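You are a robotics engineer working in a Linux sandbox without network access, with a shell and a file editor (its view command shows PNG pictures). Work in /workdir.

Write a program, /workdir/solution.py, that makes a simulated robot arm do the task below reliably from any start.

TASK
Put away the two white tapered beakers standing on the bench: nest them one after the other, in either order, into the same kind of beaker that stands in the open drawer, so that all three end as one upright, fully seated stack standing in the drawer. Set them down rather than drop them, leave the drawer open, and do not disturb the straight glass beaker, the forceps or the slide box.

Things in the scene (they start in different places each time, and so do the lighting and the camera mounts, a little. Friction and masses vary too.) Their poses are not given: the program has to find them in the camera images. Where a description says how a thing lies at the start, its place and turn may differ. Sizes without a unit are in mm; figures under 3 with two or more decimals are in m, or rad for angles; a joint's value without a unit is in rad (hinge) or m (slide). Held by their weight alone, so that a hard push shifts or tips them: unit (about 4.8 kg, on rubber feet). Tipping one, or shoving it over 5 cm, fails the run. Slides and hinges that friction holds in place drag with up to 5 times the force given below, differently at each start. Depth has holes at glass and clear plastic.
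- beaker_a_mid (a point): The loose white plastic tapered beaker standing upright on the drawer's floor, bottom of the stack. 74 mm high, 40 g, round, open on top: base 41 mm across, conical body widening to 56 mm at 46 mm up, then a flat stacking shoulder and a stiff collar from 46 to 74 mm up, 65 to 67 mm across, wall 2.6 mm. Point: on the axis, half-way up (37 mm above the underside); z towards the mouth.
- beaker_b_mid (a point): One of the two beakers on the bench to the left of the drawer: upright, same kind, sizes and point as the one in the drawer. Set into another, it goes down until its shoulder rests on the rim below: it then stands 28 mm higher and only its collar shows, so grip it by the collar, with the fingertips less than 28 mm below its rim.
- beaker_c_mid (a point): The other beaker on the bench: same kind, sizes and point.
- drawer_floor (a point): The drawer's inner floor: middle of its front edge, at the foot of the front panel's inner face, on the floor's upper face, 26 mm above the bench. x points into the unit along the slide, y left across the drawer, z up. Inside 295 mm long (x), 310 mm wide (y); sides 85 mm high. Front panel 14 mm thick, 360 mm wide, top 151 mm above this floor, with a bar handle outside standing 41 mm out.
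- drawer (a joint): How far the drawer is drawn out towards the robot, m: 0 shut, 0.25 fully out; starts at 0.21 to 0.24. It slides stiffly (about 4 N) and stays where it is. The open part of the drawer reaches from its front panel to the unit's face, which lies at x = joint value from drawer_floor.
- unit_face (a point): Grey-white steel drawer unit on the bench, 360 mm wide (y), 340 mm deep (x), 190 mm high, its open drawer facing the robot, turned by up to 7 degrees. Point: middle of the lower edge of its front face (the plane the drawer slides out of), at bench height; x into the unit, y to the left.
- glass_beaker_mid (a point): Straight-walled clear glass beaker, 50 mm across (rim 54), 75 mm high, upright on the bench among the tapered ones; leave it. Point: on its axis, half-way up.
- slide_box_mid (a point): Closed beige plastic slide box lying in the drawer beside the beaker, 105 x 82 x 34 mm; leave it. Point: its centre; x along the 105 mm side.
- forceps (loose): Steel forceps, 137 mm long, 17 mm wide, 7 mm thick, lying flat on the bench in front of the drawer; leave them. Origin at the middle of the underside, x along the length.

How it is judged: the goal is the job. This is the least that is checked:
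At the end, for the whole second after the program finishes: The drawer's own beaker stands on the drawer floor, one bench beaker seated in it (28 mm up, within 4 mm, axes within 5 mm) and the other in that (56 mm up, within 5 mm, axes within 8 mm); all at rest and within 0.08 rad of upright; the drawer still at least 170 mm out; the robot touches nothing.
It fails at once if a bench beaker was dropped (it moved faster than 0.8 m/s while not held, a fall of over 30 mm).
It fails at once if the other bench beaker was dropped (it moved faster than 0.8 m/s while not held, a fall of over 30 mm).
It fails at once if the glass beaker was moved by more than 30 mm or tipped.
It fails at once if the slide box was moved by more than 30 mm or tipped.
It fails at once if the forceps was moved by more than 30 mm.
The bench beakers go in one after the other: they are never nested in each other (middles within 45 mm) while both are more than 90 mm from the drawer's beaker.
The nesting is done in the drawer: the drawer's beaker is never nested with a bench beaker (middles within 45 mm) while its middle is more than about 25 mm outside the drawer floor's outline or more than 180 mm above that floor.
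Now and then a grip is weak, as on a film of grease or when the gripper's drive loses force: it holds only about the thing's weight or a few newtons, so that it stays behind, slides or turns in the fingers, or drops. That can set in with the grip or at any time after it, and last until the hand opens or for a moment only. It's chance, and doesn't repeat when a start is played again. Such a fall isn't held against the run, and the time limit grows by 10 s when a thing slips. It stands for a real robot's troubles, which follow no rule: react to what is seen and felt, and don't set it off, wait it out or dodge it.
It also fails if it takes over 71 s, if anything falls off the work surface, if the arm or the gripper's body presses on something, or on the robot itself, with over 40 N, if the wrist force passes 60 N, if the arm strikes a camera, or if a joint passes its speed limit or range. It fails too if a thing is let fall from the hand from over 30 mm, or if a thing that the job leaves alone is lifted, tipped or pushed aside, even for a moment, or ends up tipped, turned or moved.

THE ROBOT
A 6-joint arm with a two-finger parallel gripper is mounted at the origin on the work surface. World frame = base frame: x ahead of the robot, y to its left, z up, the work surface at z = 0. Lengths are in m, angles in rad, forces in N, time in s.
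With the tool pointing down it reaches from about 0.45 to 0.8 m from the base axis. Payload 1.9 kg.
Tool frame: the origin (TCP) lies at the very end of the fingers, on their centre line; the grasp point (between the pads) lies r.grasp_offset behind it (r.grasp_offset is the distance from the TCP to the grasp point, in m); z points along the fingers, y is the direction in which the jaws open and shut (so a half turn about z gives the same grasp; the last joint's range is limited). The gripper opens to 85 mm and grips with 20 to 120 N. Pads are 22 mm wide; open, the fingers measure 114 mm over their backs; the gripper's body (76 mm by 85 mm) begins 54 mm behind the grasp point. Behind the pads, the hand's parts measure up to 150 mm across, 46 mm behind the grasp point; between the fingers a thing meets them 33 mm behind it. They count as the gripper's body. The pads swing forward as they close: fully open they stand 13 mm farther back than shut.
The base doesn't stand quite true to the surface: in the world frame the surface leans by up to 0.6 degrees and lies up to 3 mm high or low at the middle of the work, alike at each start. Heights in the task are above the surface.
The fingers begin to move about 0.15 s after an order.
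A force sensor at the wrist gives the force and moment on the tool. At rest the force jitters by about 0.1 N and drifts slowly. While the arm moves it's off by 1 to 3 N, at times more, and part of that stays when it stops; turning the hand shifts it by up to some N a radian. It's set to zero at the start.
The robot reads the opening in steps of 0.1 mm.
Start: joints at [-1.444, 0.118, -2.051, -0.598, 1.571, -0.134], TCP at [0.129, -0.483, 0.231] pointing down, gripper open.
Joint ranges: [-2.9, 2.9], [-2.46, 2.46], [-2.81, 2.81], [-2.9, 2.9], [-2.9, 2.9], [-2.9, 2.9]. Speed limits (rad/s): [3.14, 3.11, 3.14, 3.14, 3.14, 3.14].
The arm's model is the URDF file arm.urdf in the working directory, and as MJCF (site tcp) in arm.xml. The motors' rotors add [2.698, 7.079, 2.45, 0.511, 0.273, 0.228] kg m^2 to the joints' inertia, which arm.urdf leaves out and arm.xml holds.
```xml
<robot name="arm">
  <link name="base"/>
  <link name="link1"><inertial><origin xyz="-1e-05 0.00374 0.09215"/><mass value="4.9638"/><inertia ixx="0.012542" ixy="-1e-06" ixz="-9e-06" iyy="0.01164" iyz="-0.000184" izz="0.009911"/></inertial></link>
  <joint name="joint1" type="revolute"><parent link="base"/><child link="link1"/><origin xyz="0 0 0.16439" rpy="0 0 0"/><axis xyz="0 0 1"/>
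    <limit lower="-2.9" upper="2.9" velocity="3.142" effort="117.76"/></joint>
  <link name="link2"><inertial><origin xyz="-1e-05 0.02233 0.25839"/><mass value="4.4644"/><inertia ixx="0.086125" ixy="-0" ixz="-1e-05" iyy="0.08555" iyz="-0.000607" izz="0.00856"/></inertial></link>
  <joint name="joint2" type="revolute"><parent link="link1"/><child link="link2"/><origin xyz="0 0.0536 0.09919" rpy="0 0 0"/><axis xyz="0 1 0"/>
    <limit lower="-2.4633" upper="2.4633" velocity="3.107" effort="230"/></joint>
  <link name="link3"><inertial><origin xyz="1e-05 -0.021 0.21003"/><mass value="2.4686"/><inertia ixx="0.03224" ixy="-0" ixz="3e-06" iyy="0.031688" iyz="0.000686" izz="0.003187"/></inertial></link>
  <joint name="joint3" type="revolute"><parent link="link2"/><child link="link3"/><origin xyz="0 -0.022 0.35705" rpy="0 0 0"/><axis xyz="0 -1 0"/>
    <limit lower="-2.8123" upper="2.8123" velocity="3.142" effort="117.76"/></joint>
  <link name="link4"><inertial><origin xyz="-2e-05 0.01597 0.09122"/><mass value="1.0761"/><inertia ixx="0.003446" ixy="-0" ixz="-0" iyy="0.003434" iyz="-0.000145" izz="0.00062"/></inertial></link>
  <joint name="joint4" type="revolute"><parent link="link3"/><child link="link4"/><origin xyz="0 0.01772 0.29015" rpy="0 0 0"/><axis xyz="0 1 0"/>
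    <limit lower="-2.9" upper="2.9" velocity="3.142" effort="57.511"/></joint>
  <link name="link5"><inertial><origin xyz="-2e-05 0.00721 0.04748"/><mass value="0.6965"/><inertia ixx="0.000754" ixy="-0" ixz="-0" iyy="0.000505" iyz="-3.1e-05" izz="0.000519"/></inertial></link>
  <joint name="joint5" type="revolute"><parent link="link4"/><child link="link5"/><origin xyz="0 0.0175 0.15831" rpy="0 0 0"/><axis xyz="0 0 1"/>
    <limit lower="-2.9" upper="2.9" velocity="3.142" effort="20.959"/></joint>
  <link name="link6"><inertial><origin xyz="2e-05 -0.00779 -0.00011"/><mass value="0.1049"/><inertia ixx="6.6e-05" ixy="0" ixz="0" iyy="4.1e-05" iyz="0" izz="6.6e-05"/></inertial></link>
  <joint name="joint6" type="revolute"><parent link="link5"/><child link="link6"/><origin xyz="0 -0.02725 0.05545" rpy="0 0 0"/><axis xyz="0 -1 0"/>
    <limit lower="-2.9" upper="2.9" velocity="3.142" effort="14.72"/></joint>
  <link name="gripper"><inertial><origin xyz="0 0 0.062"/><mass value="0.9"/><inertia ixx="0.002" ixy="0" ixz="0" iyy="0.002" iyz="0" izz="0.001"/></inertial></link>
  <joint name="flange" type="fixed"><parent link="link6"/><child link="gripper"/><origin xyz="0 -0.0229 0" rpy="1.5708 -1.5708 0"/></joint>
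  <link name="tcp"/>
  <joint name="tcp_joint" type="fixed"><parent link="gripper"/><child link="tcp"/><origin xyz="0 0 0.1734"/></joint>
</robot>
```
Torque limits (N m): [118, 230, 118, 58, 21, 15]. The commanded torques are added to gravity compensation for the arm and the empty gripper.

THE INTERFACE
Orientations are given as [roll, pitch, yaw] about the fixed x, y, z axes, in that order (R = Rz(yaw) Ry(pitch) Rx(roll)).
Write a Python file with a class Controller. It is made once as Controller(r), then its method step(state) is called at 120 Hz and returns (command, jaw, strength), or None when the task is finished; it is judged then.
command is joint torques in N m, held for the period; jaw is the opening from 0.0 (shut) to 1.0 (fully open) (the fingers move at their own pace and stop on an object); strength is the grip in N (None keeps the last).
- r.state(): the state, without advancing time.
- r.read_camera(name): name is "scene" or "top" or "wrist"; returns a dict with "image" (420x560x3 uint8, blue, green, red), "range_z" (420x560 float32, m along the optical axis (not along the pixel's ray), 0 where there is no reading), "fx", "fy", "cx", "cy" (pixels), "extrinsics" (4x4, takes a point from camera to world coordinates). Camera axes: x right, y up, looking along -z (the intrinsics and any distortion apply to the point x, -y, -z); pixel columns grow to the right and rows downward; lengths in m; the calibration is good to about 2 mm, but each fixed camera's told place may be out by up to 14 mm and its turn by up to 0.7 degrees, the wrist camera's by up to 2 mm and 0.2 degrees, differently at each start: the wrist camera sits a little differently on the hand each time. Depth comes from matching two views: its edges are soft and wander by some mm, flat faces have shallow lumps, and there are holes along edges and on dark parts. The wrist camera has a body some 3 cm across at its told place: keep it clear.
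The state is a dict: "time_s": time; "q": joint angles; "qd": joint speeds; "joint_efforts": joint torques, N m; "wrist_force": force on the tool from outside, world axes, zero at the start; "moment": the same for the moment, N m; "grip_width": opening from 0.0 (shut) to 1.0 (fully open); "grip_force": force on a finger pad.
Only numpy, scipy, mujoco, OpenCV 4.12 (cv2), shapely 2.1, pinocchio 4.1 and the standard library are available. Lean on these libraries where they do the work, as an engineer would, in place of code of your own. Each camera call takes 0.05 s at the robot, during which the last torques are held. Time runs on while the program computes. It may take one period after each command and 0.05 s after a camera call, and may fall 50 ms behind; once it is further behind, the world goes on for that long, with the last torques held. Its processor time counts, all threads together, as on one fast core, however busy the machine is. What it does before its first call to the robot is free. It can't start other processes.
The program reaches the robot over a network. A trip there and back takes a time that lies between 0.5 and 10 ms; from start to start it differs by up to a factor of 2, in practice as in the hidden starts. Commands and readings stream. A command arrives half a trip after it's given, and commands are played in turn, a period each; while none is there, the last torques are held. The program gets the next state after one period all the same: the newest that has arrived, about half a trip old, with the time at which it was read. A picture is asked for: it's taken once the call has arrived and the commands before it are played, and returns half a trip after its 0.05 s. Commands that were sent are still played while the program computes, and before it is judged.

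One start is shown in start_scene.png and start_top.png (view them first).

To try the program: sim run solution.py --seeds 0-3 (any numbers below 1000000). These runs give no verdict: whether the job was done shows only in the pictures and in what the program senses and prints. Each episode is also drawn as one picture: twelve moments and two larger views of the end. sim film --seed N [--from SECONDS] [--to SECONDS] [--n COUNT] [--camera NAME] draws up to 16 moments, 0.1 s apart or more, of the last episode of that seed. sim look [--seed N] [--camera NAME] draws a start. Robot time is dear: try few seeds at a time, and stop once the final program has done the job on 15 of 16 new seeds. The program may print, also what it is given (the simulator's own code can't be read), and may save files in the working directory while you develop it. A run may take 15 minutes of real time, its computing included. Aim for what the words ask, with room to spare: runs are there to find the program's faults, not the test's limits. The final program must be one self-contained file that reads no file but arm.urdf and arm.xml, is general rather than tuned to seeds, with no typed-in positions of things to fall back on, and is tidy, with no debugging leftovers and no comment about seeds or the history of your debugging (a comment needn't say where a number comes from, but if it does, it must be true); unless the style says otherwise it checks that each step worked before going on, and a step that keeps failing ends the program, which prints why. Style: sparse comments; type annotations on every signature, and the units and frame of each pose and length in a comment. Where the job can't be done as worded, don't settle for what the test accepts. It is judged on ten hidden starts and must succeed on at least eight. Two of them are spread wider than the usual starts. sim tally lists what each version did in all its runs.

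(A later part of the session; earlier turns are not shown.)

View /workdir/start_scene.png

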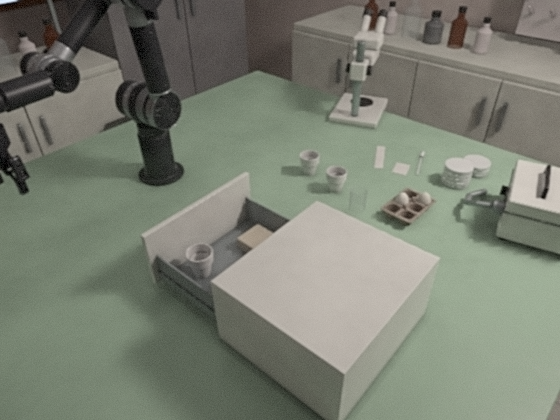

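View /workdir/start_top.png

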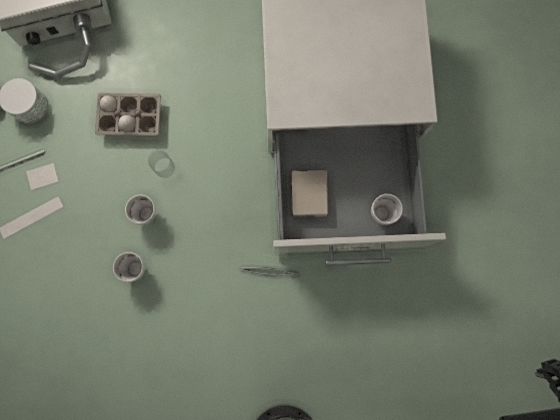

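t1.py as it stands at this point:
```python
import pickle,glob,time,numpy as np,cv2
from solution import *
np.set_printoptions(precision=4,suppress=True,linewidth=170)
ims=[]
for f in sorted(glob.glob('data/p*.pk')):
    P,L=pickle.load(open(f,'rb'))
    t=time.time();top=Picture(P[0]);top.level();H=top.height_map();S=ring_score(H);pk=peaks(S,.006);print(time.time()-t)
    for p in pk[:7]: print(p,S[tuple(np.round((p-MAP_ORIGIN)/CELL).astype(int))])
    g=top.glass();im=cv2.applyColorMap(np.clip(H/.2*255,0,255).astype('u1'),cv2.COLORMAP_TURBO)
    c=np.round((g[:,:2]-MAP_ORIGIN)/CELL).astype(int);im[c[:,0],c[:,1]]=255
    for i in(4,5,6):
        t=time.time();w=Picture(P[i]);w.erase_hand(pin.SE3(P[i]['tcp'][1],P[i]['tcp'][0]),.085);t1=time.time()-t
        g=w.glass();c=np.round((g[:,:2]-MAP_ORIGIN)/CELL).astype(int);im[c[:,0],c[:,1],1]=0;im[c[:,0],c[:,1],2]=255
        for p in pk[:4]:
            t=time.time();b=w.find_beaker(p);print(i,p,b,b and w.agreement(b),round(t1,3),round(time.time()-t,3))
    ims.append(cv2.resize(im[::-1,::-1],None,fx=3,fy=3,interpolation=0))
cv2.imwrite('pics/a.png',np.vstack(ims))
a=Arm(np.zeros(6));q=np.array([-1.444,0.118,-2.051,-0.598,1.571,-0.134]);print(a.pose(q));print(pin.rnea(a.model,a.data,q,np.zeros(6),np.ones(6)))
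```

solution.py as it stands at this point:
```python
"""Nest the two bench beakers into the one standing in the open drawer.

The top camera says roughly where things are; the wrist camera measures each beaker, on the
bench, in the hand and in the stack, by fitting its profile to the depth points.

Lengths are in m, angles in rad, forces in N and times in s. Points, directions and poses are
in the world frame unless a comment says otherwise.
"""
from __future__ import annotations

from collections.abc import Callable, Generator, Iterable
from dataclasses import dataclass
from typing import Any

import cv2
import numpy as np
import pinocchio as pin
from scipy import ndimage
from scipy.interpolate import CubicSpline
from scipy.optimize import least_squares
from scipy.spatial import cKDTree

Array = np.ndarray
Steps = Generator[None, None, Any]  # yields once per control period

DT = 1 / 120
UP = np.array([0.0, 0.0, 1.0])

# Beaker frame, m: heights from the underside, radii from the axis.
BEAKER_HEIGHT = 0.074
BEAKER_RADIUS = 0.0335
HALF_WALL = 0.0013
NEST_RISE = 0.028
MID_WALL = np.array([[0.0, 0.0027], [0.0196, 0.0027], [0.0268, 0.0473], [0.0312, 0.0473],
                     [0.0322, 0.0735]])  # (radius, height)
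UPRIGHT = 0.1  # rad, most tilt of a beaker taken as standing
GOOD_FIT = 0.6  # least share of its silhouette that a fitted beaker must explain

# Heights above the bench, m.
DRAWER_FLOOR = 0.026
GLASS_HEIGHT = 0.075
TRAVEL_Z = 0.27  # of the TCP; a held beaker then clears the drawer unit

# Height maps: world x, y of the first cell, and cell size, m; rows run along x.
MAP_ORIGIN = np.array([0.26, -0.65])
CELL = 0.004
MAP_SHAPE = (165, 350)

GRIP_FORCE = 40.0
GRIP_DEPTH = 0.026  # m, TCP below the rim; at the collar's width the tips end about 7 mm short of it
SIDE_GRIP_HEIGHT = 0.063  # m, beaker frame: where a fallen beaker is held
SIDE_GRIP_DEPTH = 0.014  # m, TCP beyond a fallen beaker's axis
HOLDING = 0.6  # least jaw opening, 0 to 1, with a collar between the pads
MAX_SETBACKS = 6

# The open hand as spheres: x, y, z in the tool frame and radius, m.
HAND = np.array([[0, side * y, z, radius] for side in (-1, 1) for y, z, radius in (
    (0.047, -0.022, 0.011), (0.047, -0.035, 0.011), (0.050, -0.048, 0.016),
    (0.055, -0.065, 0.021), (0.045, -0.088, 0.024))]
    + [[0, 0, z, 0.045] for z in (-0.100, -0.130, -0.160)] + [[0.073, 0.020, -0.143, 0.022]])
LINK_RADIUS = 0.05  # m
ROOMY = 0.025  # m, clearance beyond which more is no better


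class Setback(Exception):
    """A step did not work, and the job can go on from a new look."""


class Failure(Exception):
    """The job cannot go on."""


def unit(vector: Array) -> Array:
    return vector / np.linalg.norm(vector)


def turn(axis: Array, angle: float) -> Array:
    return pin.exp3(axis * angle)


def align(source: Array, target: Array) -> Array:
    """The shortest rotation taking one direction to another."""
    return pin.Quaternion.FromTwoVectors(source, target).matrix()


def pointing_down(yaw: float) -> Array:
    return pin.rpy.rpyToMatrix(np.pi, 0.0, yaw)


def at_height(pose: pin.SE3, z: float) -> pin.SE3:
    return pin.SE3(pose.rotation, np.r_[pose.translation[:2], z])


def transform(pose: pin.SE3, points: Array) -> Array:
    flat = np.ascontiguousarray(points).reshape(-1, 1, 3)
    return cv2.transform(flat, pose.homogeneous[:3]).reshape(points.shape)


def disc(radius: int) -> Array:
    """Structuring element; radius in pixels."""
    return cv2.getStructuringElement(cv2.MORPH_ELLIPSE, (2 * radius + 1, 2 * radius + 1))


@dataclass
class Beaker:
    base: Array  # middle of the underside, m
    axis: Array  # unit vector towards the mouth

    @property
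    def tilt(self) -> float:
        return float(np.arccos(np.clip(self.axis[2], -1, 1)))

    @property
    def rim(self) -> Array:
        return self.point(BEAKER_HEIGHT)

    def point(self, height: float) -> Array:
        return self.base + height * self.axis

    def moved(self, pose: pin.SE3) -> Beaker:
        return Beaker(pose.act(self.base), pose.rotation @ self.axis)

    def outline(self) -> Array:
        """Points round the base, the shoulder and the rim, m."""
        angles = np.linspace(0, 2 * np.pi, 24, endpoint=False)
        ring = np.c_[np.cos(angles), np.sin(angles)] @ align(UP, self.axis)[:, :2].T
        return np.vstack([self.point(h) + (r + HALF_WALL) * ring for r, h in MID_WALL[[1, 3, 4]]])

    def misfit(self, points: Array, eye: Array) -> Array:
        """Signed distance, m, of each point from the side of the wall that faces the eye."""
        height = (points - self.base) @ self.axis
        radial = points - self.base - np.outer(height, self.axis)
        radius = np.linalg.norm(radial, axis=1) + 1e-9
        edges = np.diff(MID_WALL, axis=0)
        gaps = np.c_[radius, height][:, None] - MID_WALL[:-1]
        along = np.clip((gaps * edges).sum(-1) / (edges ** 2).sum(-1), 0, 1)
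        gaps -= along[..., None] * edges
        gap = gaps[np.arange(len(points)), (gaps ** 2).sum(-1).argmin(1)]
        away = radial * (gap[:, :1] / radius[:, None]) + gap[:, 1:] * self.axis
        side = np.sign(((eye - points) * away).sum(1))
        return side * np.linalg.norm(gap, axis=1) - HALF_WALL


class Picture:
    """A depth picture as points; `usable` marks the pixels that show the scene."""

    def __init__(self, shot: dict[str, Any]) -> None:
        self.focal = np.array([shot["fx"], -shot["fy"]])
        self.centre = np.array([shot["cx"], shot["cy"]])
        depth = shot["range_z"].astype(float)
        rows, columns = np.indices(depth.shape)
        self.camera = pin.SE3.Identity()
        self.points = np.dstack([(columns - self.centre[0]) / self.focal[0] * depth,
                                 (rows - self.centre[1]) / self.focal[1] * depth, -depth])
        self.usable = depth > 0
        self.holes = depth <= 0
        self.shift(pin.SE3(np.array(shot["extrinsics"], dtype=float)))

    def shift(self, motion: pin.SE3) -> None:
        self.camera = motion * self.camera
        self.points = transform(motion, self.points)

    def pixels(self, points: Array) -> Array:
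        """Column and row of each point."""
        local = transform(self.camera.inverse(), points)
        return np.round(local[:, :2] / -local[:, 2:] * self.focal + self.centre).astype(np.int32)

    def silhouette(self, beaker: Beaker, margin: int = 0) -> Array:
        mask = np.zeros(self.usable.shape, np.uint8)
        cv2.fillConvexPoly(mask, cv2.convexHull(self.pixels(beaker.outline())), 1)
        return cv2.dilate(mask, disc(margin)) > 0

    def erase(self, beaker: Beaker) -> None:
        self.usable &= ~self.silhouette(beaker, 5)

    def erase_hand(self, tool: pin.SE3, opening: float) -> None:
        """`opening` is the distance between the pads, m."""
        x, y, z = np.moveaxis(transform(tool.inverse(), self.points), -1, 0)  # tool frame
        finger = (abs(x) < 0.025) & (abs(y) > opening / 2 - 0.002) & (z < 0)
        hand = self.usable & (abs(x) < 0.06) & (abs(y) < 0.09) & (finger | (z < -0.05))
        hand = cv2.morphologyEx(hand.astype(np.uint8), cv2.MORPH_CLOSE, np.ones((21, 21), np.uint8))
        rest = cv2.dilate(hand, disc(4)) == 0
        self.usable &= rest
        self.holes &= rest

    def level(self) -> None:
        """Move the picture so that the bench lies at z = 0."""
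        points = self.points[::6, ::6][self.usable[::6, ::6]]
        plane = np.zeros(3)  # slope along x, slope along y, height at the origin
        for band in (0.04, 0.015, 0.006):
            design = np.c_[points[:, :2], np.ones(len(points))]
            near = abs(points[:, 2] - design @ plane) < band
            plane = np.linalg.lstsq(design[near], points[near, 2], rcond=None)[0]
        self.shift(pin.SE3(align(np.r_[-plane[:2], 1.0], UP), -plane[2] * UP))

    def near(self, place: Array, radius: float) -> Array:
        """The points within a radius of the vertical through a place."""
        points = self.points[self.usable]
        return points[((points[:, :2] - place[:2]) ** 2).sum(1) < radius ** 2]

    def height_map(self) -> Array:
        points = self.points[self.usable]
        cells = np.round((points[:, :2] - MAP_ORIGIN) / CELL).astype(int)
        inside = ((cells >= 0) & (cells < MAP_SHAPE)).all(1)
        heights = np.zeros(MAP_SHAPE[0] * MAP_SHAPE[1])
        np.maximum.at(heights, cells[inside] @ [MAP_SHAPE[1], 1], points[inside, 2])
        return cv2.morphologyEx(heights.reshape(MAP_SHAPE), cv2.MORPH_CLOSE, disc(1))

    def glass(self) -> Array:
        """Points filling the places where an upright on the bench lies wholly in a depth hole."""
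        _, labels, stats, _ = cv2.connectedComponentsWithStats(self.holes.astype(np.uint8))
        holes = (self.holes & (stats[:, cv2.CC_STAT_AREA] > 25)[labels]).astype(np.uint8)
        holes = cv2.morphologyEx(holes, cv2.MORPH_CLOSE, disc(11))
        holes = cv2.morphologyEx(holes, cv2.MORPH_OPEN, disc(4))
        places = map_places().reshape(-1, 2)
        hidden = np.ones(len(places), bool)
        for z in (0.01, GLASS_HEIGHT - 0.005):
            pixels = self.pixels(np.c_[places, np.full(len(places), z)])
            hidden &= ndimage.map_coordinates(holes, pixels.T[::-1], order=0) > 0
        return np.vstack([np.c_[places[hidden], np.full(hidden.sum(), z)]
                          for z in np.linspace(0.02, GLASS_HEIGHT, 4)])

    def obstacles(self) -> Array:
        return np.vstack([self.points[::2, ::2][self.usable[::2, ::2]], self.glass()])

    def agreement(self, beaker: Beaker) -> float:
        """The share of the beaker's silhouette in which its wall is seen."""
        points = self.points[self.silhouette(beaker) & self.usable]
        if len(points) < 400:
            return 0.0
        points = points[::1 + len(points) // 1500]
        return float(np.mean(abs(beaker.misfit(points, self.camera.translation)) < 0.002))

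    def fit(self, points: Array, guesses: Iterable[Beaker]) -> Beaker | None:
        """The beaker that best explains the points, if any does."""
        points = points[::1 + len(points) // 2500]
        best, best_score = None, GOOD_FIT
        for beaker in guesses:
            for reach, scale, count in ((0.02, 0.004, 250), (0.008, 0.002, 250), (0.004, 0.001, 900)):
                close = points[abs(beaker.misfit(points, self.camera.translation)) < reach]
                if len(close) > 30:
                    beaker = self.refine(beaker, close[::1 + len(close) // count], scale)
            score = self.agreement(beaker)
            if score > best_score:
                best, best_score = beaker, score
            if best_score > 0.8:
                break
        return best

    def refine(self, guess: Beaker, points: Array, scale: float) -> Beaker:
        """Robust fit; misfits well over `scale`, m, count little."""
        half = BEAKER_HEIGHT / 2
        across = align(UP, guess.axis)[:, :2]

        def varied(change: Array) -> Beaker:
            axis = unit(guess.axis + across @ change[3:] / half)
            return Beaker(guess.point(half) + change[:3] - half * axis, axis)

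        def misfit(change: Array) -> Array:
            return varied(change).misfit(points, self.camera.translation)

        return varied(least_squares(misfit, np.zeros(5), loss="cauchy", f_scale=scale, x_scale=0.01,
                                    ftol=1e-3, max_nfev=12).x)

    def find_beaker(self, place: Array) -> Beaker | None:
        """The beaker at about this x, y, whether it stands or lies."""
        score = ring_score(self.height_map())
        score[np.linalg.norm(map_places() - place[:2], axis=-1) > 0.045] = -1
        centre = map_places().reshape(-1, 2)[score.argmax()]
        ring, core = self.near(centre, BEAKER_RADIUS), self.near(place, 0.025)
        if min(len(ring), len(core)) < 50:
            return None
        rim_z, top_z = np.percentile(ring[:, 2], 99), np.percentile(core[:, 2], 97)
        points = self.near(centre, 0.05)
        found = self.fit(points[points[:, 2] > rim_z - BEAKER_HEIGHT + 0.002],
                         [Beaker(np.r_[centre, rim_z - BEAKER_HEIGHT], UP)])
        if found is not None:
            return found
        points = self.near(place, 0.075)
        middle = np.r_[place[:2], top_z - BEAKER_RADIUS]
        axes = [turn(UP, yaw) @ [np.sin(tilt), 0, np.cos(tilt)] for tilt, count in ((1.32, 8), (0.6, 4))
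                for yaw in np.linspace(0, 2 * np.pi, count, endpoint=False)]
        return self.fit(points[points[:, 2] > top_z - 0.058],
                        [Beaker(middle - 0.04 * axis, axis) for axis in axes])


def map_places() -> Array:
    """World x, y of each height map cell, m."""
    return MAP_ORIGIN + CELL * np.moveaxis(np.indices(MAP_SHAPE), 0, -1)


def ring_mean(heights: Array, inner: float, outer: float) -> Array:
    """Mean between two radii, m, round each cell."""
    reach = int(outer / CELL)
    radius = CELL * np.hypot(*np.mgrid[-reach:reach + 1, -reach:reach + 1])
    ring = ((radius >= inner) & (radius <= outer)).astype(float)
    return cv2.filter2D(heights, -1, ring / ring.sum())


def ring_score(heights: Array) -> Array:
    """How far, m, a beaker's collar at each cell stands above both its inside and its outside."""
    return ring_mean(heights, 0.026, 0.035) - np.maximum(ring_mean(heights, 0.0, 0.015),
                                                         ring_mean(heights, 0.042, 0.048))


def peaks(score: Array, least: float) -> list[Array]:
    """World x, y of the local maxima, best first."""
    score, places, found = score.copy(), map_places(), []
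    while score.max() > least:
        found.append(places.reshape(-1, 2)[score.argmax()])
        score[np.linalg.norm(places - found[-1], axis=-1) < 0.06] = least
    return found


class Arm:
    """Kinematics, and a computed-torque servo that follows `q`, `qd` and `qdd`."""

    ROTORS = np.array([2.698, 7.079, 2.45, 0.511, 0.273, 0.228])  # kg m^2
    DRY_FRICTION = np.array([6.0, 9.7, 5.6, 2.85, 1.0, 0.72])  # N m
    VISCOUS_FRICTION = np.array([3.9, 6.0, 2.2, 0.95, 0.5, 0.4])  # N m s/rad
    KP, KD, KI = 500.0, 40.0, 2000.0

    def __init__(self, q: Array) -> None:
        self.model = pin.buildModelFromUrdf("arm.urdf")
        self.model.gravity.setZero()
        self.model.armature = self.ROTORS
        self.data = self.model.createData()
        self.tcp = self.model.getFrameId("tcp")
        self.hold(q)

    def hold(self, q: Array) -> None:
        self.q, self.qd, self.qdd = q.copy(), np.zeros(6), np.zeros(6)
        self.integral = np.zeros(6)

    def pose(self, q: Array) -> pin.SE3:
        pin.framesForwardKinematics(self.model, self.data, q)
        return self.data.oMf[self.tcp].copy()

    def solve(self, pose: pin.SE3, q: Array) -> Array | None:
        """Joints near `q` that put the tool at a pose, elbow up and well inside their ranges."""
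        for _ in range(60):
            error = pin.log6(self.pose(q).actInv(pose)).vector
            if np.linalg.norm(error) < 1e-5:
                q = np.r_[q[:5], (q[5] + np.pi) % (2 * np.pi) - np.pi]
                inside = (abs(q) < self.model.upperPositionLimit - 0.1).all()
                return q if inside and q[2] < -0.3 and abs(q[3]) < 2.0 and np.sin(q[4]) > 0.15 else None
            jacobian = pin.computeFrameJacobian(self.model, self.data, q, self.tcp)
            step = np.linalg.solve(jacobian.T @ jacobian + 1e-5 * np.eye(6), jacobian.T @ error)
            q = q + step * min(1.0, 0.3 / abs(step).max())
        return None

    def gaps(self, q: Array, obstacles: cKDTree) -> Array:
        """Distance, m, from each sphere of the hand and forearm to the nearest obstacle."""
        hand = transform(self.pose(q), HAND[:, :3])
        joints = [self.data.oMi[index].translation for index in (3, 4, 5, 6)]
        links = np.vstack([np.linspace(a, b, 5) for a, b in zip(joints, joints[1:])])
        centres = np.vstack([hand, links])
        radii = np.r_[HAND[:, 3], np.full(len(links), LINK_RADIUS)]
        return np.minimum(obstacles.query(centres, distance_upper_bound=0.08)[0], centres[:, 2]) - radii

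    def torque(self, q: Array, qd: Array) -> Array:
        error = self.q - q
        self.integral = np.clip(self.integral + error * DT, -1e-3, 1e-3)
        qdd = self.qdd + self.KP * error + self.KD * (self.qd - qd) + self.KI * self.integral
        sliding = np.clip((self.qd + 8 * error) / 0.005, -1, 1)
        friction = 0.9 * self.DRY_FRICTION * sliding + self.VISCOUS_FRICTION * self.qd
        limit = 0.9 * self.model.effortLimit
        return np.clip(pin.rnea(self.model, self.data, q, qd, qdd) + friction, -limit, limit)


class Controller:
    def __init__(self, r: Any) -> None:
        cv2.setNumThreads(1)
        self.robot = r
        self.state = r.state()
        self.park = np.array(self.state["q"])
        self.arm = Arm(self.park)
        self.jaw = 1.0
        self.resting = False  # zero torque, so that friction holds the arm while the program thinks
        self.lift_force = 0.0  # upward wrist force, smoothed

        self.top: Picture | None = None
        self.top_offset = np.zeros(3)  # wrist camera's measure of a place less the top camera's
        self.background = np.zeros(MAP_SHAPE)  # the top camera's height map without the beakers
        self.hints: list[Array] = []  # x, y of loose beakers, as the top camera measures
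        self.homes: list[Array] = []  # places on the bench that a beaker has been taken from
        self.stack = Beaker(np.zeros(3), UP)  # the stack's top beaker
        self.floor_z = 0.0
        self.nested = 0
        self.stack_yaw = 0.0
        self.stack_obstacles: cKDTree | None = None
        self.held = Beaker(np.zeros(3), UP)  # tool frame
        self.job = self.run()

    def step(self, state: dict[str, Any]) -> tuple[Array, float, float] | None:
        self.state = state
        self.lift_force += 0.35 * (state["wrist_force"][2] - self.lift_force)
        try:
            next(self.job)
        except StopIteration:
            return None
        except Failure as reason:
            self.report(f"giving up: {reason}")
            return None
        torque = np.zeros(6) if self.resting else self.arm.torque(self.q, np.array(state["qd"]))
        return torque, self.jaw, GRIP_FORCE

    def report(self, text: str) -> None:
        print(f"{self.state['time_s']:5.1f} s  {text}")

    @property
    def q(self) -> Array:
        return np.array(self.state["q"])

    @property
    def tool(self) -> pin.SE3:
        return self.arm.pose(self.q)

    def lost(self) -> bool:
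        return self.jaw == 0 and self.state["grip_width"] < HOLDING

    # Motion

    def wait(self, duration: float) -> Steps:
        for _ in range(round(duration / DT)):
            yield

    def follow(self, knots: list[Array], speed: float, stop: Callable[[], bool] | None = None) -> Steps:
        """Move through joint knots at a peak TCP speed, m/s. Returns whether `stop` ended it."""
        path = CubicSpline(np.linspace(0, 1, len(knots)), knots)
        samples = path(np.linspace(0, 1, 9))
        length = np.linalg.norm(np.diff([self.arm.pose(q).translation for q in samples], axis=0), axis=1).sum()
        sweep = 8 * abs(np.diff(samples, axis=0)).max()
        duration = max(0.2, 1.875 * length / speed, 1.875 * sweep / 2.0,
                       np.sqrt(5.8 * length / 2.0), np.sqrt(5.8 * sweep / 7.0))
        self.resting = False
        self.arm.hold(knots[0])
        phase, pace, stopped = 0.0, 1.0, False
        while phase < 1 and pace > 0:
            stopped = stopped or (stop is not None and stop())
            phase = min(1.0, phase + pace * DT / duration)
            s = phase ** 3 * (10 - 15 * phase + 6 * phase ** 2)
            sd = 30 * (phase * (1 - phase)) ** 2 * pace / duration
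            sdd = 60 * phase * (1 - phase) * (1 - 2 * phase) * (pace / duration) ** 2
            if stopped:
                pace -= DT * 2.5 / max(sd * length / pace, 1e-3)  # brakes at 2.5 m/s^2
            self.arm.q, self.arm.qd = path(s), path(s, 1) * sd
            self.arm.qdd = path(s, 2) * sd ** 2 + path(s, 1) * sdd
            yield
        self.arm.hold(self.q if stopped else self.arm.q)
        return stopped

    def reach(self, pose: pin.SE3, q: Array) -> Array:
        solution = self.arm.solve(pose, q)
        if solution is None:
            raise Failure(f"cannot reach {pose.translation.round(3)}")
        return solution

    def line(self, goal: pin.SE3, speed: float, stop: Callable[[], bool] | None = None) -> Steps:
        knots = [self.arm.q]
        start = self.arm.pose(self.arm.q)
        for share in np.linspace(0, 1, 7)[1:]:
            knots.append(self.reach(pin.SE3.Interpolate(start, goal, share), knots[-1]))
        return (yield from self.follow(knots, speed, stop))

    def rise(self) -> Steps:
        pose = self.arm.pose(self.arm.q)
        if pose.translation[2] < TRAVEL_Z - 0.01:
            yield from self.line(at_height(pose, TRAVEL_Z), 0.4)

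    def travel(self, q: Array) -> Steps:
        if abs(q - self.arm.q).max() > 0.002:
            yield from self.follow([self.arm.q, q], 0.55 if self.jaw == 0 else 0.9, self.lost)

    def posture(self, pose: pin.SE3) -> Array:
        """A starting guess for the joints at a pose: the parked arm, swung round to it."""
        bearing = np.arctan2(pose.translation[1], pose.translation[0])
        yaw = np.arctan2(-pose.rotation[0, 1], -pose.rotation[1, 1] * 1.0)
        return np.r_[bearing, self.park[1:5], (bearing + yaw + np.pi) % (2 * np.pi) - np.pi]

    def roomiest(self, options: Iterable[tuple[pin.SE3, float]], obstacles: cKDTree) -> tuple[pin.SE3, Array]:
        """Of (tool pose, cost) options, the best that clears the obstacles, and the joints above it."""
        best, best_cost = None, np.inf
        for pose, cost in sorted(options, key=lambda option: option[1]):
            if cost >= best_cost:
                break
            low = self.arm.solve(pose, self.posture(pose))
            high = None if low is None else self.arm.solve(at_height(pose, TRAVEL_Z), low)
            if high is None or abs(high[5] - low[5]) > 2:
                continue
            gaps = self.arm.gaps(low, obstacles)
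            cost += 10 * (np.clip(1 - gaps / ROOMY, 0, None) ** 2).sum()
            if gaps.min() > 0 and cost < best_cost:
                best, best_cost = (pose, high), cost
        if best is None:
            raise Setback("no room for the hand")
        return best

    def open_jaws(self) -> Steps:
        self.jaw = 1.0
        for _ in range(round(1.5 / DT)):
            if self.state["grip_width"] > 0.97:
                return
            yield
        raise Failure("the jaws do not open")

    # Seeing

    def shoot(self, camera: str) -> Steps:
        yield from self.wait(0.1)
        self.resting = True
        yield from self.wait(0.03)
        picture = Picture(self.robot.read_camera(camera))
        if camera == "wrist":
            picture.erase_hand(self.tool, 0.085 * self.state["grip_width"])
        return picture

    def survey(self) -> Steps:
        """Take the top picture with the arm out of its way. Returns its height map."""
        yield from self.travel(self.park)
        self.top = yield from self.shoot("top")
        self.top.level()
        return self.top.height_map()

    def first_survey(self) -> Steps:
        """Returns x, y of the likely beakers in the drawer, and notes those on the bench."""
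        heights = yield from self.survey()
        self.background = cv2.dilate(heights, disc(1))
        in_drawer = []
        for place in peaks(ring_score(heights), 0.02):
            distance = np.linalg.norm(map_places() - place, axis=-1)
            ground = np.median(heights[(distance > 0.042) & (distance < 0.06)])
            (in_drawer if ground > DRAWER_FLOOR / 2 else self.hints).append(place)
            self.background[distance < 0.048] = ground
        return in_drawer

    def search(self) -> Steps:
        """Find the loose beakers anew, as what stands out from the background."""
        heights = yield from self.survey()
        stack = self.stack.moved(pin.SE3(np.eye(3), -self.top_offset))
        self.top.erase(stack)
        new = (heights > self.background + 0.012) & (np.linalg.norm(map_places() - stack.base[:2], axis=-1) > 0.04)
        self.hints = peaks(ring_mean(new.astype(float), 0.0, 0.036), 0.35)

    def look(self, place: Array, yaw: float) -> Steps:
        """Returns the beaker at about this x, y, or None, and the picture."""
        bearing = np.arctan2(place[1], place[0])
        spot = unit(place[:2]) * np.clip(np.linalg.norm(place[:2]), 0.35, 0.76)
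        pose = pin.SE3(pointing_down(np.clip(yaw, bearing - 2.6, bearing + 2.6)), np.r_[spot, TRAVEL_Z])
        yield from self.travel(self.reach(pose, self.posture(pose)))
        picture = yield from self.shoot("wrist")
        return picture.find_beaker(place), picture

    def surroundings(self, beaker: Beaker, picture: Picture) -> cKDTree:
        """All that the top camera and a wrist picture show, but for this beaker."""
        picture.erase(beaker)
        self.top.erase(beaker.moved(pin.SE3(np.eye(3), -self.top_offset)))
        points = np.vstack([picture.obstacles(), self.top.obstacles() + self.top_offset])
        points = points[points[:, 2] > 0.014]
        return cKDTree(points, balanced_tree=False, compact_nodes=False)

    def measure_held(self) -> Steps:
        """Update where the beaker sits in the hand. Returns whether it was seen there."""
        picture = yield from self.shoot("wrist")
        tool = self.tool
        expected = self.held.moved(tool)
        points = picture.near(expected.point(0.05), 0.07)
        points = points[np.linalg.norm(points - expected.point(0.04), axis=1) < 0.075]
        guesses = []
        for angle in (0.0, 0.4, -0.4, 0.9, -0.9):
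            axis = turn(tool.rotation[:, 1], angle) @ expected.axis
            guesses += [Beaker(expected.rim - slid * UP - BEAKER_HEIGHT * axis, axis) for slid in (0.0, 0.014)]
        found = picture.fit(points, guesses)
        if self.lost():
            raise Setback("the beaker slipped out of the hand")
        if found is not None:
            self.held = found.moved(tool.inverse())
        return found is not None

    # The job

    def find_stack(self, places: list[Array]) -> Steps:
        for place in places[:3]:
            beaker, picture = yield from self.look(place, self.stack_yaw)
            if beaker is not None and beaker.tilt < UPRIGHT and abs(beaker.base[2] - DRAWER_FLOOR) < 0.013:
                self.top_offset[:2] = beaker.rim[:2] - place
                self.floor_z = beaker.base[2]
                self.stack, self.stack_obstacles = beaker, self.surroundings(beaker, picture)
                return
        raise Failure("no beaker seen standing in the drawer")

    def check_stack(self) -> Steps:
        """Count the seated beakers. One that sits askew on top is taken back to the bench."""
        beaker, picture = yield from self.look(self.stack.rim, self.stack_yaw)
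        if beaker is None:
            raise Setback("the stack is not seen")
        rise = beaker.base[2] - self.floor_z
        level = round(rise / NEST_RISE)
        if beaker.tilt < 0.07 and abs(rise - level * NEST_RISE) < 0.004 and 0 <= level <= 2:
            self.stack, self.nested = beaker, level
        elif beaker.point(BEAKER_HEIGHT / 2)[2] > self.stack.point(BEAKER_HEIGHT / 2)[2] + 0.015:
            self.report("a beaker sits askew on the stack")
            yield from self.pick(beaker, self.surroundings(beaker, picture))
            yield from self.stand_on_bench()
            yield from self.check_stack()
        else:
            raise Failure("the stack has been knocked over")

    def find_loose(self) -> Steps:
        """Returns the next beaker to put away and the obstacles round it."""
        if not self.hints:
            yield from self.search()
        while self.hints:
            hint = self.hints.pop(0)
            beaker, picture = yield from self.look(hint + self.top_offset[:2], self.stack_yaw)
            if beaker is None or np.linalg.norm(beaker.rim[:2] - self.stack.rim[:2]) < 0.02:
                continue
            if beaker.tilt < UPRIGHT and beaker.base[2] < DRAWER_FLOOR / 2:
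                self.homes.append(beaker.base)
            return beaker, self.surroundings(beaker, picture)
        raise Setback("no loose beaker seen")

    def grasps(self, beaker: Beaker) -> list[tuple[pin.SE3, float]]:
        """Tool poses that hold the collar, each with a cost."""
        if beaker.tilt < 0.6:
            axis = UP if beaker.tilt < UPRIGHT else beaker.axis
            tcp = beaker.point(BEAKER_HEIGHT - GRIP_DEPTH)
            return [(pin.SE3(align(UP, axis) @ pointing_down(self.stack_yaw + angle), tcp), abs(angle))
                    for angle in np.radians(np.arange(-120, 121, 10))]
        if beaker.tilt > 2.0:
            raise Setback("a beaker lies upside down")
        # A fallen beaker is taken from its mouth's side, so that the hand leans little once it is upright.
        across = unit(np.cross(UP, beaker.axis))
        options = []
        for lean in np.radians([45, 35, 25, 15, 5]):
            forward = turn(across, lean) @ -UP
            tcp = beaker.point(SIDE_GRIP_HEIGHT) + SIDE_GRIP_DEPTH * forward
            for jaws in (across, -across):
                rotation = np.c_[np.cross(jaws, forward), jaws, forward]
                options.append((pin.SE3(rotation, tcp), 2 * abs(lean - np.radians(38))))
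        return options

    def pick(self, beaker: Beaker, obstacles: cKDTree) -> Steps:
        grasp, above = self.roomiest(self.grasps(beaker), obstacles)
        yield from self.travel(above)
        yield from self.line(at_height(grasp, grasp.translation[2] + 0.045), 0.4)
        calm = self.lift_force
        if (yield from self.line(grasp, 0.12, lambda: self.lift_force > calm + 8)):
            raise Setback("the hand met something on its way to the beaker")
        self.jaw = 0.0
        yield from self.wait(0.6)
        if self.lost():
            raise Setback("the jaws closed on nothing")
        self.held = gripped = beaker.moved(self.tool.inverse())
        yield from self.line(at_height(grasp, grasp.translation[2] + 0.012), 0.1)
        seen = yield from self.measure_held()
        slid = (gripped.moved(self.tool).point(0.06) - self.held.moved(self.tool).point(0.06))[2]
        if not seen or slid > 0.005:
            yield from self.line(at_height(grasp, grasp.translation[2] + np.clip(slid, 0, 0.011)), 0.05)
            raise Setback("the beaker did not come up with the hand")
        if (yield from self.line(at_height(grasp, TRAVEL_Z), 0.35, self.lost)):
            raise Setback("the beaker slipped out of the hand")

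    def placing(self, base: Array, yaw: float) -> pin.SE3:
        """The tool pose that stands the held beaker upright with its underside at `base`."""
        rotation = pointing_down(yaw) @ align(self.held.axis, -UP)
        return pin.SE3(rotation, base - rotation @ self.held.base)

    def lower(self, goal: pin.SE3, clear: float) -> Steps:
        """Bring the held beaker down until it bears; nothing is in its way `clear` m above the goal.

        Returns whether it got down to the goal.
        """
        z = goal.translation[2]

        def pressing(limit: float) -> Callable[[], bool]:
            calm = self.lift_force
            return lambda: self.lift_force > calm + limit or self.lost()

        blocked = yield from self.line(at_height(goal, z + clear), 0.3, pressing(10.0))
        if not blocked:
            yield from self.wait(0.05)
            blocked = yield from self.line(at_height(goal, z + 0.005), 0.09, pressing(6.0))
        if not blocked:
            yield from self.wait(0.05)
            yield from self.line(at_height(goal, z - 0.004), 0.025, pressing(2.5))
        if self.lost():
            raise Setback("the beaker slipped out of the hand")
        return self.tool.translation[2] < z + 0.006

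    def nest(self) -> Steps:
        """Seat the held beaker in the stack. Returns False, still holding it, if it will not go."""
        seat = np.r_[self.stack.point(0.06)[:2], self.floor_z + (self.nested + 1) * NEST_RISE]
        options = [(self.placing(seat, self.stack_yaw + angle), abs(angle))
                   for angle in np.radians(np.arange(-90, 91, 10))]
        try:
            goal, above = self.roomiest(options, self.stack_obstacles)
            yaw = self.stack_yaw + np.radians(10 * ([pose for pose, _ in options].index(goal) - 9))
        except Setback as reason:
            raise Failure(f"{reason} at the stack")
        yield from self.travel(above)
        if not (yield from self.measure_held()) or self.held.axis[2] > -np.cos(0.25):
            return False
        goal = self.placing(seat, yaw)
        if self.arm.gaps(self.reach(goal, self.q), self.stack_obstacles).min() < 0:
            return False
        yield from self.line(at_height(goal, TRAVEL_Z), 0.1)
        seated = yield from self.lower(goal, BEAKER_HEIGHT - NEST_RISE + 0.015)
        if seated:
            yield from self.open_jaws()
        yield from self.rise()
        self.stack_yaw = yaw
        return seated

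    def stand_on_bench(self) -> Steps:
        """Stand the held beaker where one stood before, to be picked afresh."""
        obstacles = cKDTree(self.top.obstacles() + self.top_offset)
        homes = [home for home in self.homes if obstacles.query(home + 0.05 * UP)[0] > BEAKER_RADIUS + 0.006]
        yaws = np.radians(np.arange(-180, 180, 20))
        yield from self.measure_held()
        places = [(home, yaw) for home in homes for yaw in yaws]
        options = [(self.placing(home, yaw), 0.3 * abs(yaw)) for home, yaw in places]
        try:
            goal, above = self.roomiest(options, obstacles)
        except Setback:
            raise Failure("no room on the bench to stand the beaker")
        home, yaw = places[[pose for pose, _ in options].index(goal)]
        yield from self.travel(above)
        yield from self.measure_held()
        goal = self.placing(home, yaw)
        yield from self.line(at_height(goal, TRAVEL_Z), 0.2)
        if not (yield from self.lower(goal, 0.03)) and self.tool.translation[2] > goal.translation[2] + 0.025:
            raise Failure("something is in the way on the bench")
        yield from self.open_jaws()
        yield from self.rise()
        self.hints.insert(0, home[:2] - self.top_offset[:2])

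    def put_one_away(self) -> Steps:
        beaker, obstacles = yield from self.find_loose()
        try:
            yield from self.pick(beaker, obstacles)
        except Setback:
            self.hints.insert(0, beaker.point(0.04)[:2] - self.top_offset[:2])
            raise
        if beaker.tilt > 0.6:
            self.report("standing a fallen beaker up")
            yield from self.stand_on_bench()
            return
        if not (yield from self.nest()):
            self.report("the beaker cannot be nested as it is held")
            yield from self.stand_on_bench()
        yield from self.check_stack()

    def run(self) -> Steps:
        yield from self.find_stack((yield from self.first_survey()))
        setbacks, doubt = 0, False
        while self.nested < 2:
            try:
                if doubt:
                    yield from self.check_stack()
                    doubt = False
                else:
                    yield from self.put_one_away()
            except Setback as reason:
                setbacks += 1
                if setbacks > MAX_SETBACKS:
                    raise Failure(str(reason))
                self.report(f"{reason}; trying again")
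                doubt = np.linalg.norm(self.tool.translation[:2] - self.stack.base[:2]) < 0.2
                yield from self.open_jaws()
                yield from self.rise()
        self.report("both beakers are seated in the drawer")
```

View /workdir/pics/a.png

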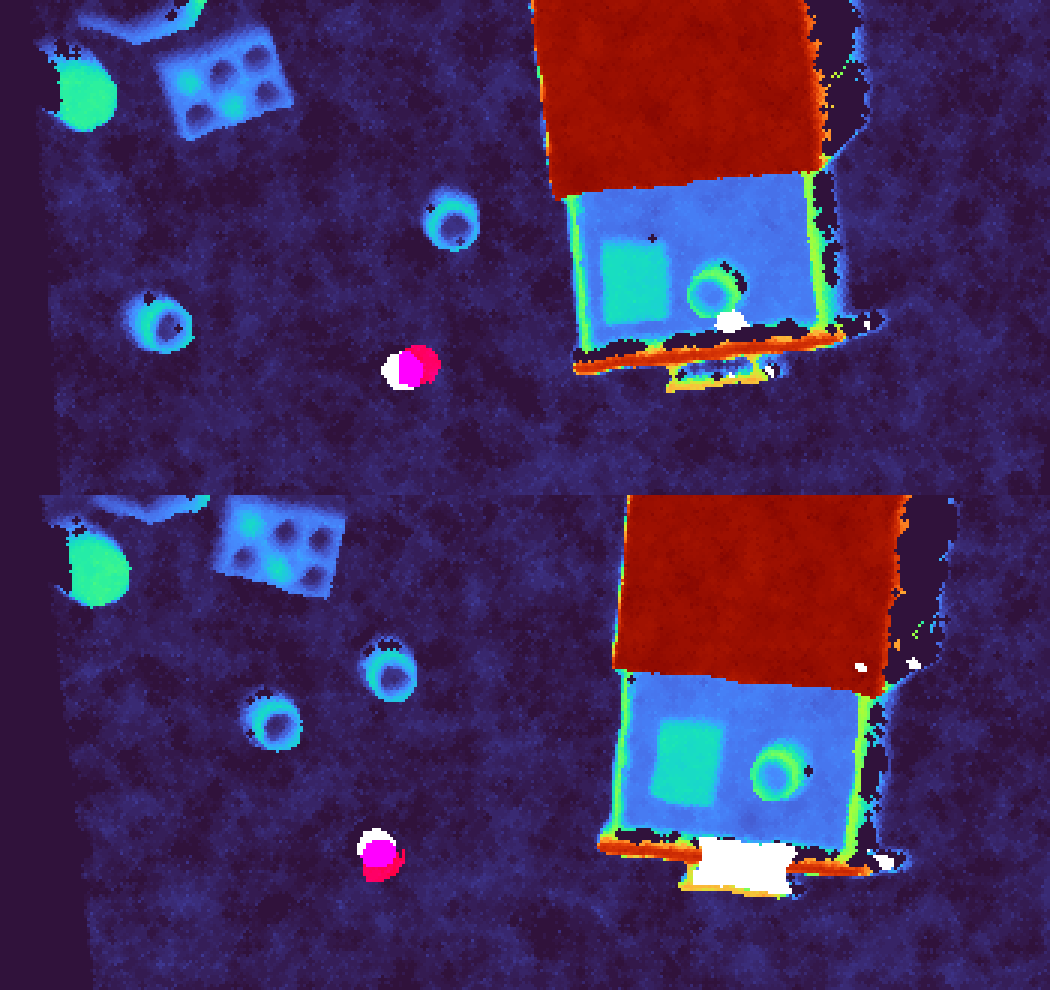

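```bash
cd /workdir; python - <<'E'
s=open('solution.py').read()
s=s.replace('''    """How far, m, a beaker's collar at each cell stands above both its inside and its outside."""
    return ring_mean(heights, 0.026, 0.035) - np.maximum(ring_mean(heights, 0.0, 0.015),
                                                         ring_mean(heights, 0.042, 0.048))
''','''    """How far, m, an even ring of a collar's size round each cell stands above its inside and outside."""
    collar = ring_mean(heights, 0.026, 0.034)
    spread = np.sqrt(abs(ring_mean(heights ** 2, 0.026, 0.034) - collar ** 2))
    return collar - spread - np.maximum(ring_mean(heights, 0.0, 0.015), ring_mean(heights, 0.042, 0.048))
''')
s=s.replace('''        holes = cv2.morphologyEx(holes, cv2.MORPH_OPEN, disc(4))
''','''        holes[self.usable & (self.points[..., 2] > 0.018)] = 0
        holes = cv2.morphologyEx(holes, cv2.MORPH_OPEN, disc(4))
''')
s=s.replace('''        yaw = np.arctan2(-pose.rotation[0, 1], -pose.rotation[1, 1] * 1.0)
        return np.r_[bearing, self.park[1:5], (bearing + yaw + np.pi) % (2 * np.pi) - np.pi]''','''        yaw = np.arctan2(pose.rotation[0, 1], -pose.rotation[1, 1])
        return np.r_[bearing, self.park[1:5], bearing - yaw]''')
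open('solution.py','w').write(s)
E
sed -i 's/peaks(S,.006)/peaks(S,.0)/' t1.py; python t1.py
```

View /workdir/pics/a.png

```text
0.0597071647644043
[0.48  0.526] 0.032262354197205356
[0.616 0.142] 0.028625696154042594
[ 0.528 -0.202] 0.027504496205769682
[0.84 0.41] 0.009228260068731831
[0.916 0.514] 0.0037569421353588605
[0.772 0.482] 0.0014369000336917487
[ 0.74  -0.302] 0.00048474288528777
4 [0.48  0.526] None None 0.016 0.049
4 [0.616 0.142] Beaker(base=array([0.6218, 0.1226, 0.0006]), axis=array([-0.0059,  0.0089,  0.9999])) 0.8768352365415987 0.016 0.102
4 [ 0.528 -0.202] Beaker(base=array([ 0.5314, -0.2196,  0.0282]), axis=array([0.0089, 0.0099, 0.9999])) 0.8960138648180243 0.016 0.091
4 [0.84 0.41] None None 0.016 0.052
5 [0.48  0.526] None None 0.015 0.051
5 [0.616 0.142] Beaker(base=array([0.6221, 0.1233, 0.0011]), axis=array([-0.0098, -0.0028,  0.9999])) 0.8898163606010017 0.015 0.103
5 [ 0.528 -0.202] Beaker(base=array([ 0.5317, -0.2194,  0.0282]), axis=array([ 0.0056, -0.0014,  1.    ])) 0.9069767441860465 0.015 0.098
5 [0.84 0.41] None None 0.015 0.052
6 [0.48  0.526] Beaker(base=array([ 0.4894,  0.5057, -0.0004]), axis=array([ 0.0021, -0.0101,  0.9999])) 0.8716356107660456 0.019 0.072
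6 [0.616 0.142] Beaker(base=array([0.622 , 0.1236, 0.0008]), axis=array([-0.0016, -0.0087,  1.    ])) 0.8628192999053926 0.019 0.067
6 [ 0.528 -0.202] None None 0.019 0.037
6 [0.84 0.41] None None 0.019 0.039
0.03349566459655762
[0.676 0.226] 0.02931510738336983
[ 0.544 -0.286] 0.029069257942065427
[0.612 0.378] 0.027735149309525323
[0.916 0.542] 0.008362219639791942
[0.86  0.326] 0.006715095998964041
[0.84  0.414] 0.001856998353110196
[ 0.82  -0.126] 0.0006161461204183538
4 [0.676 0.226] None None 0.007 0.037
4 [ 0.544 -0.286] Beaker(base=array([ 0.5279, -0.2874,  0.0283]), axis=array([-0.0131,  0.0053,  0.9999])) 0.8730290456431535 0.007 0.067
4 [0.612 0.378] None None 0.007 0.039
4 [0.916 0.542] None None 0.007 0.038
5 [0.676 0.226] None None 0.008 0.036
5 [ 0.544 -0.286] Beaker(base=array([ 0.5279, -0.287 ,  0.028 ]), axis=array([-0.0064,  0.0024,  1.    ])) 0.8894899536321483 0.008 0.066
5 [0.612 0.378] None None 0.008 0.039
5 [0.916 0.542] None None 0.008 0.038
6 [0.676 0.226] Beaker(base=array([0.658 , 0.2197, 0.0001]), axis=array([-0.0018, -0.0009,  1.    ])) 0.8794392523364486 0.007 0.066
6 [ 0.544 -0.286] None None 0.007 0.037
6 [0.612 0.378] Beaker(base=array([ 0.5948,  0.3697, -0.0006]), axis=array([0.0037, 0.0112, 0.9999])) 0.8826388888888889 0.007 0.065
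6 [0.916 0.542] None None 0.007 0.038
  R =
    0.257846    -0.966186  0.000179831
   -0.966186    -0.257846  0.000228741
-0.000174638 -0.000232731           -1
  p =  0.12899 -0.48308 0.231153

[3.3577 7.9858 2.4174 0.6036 0.3364 0.228 ]
```

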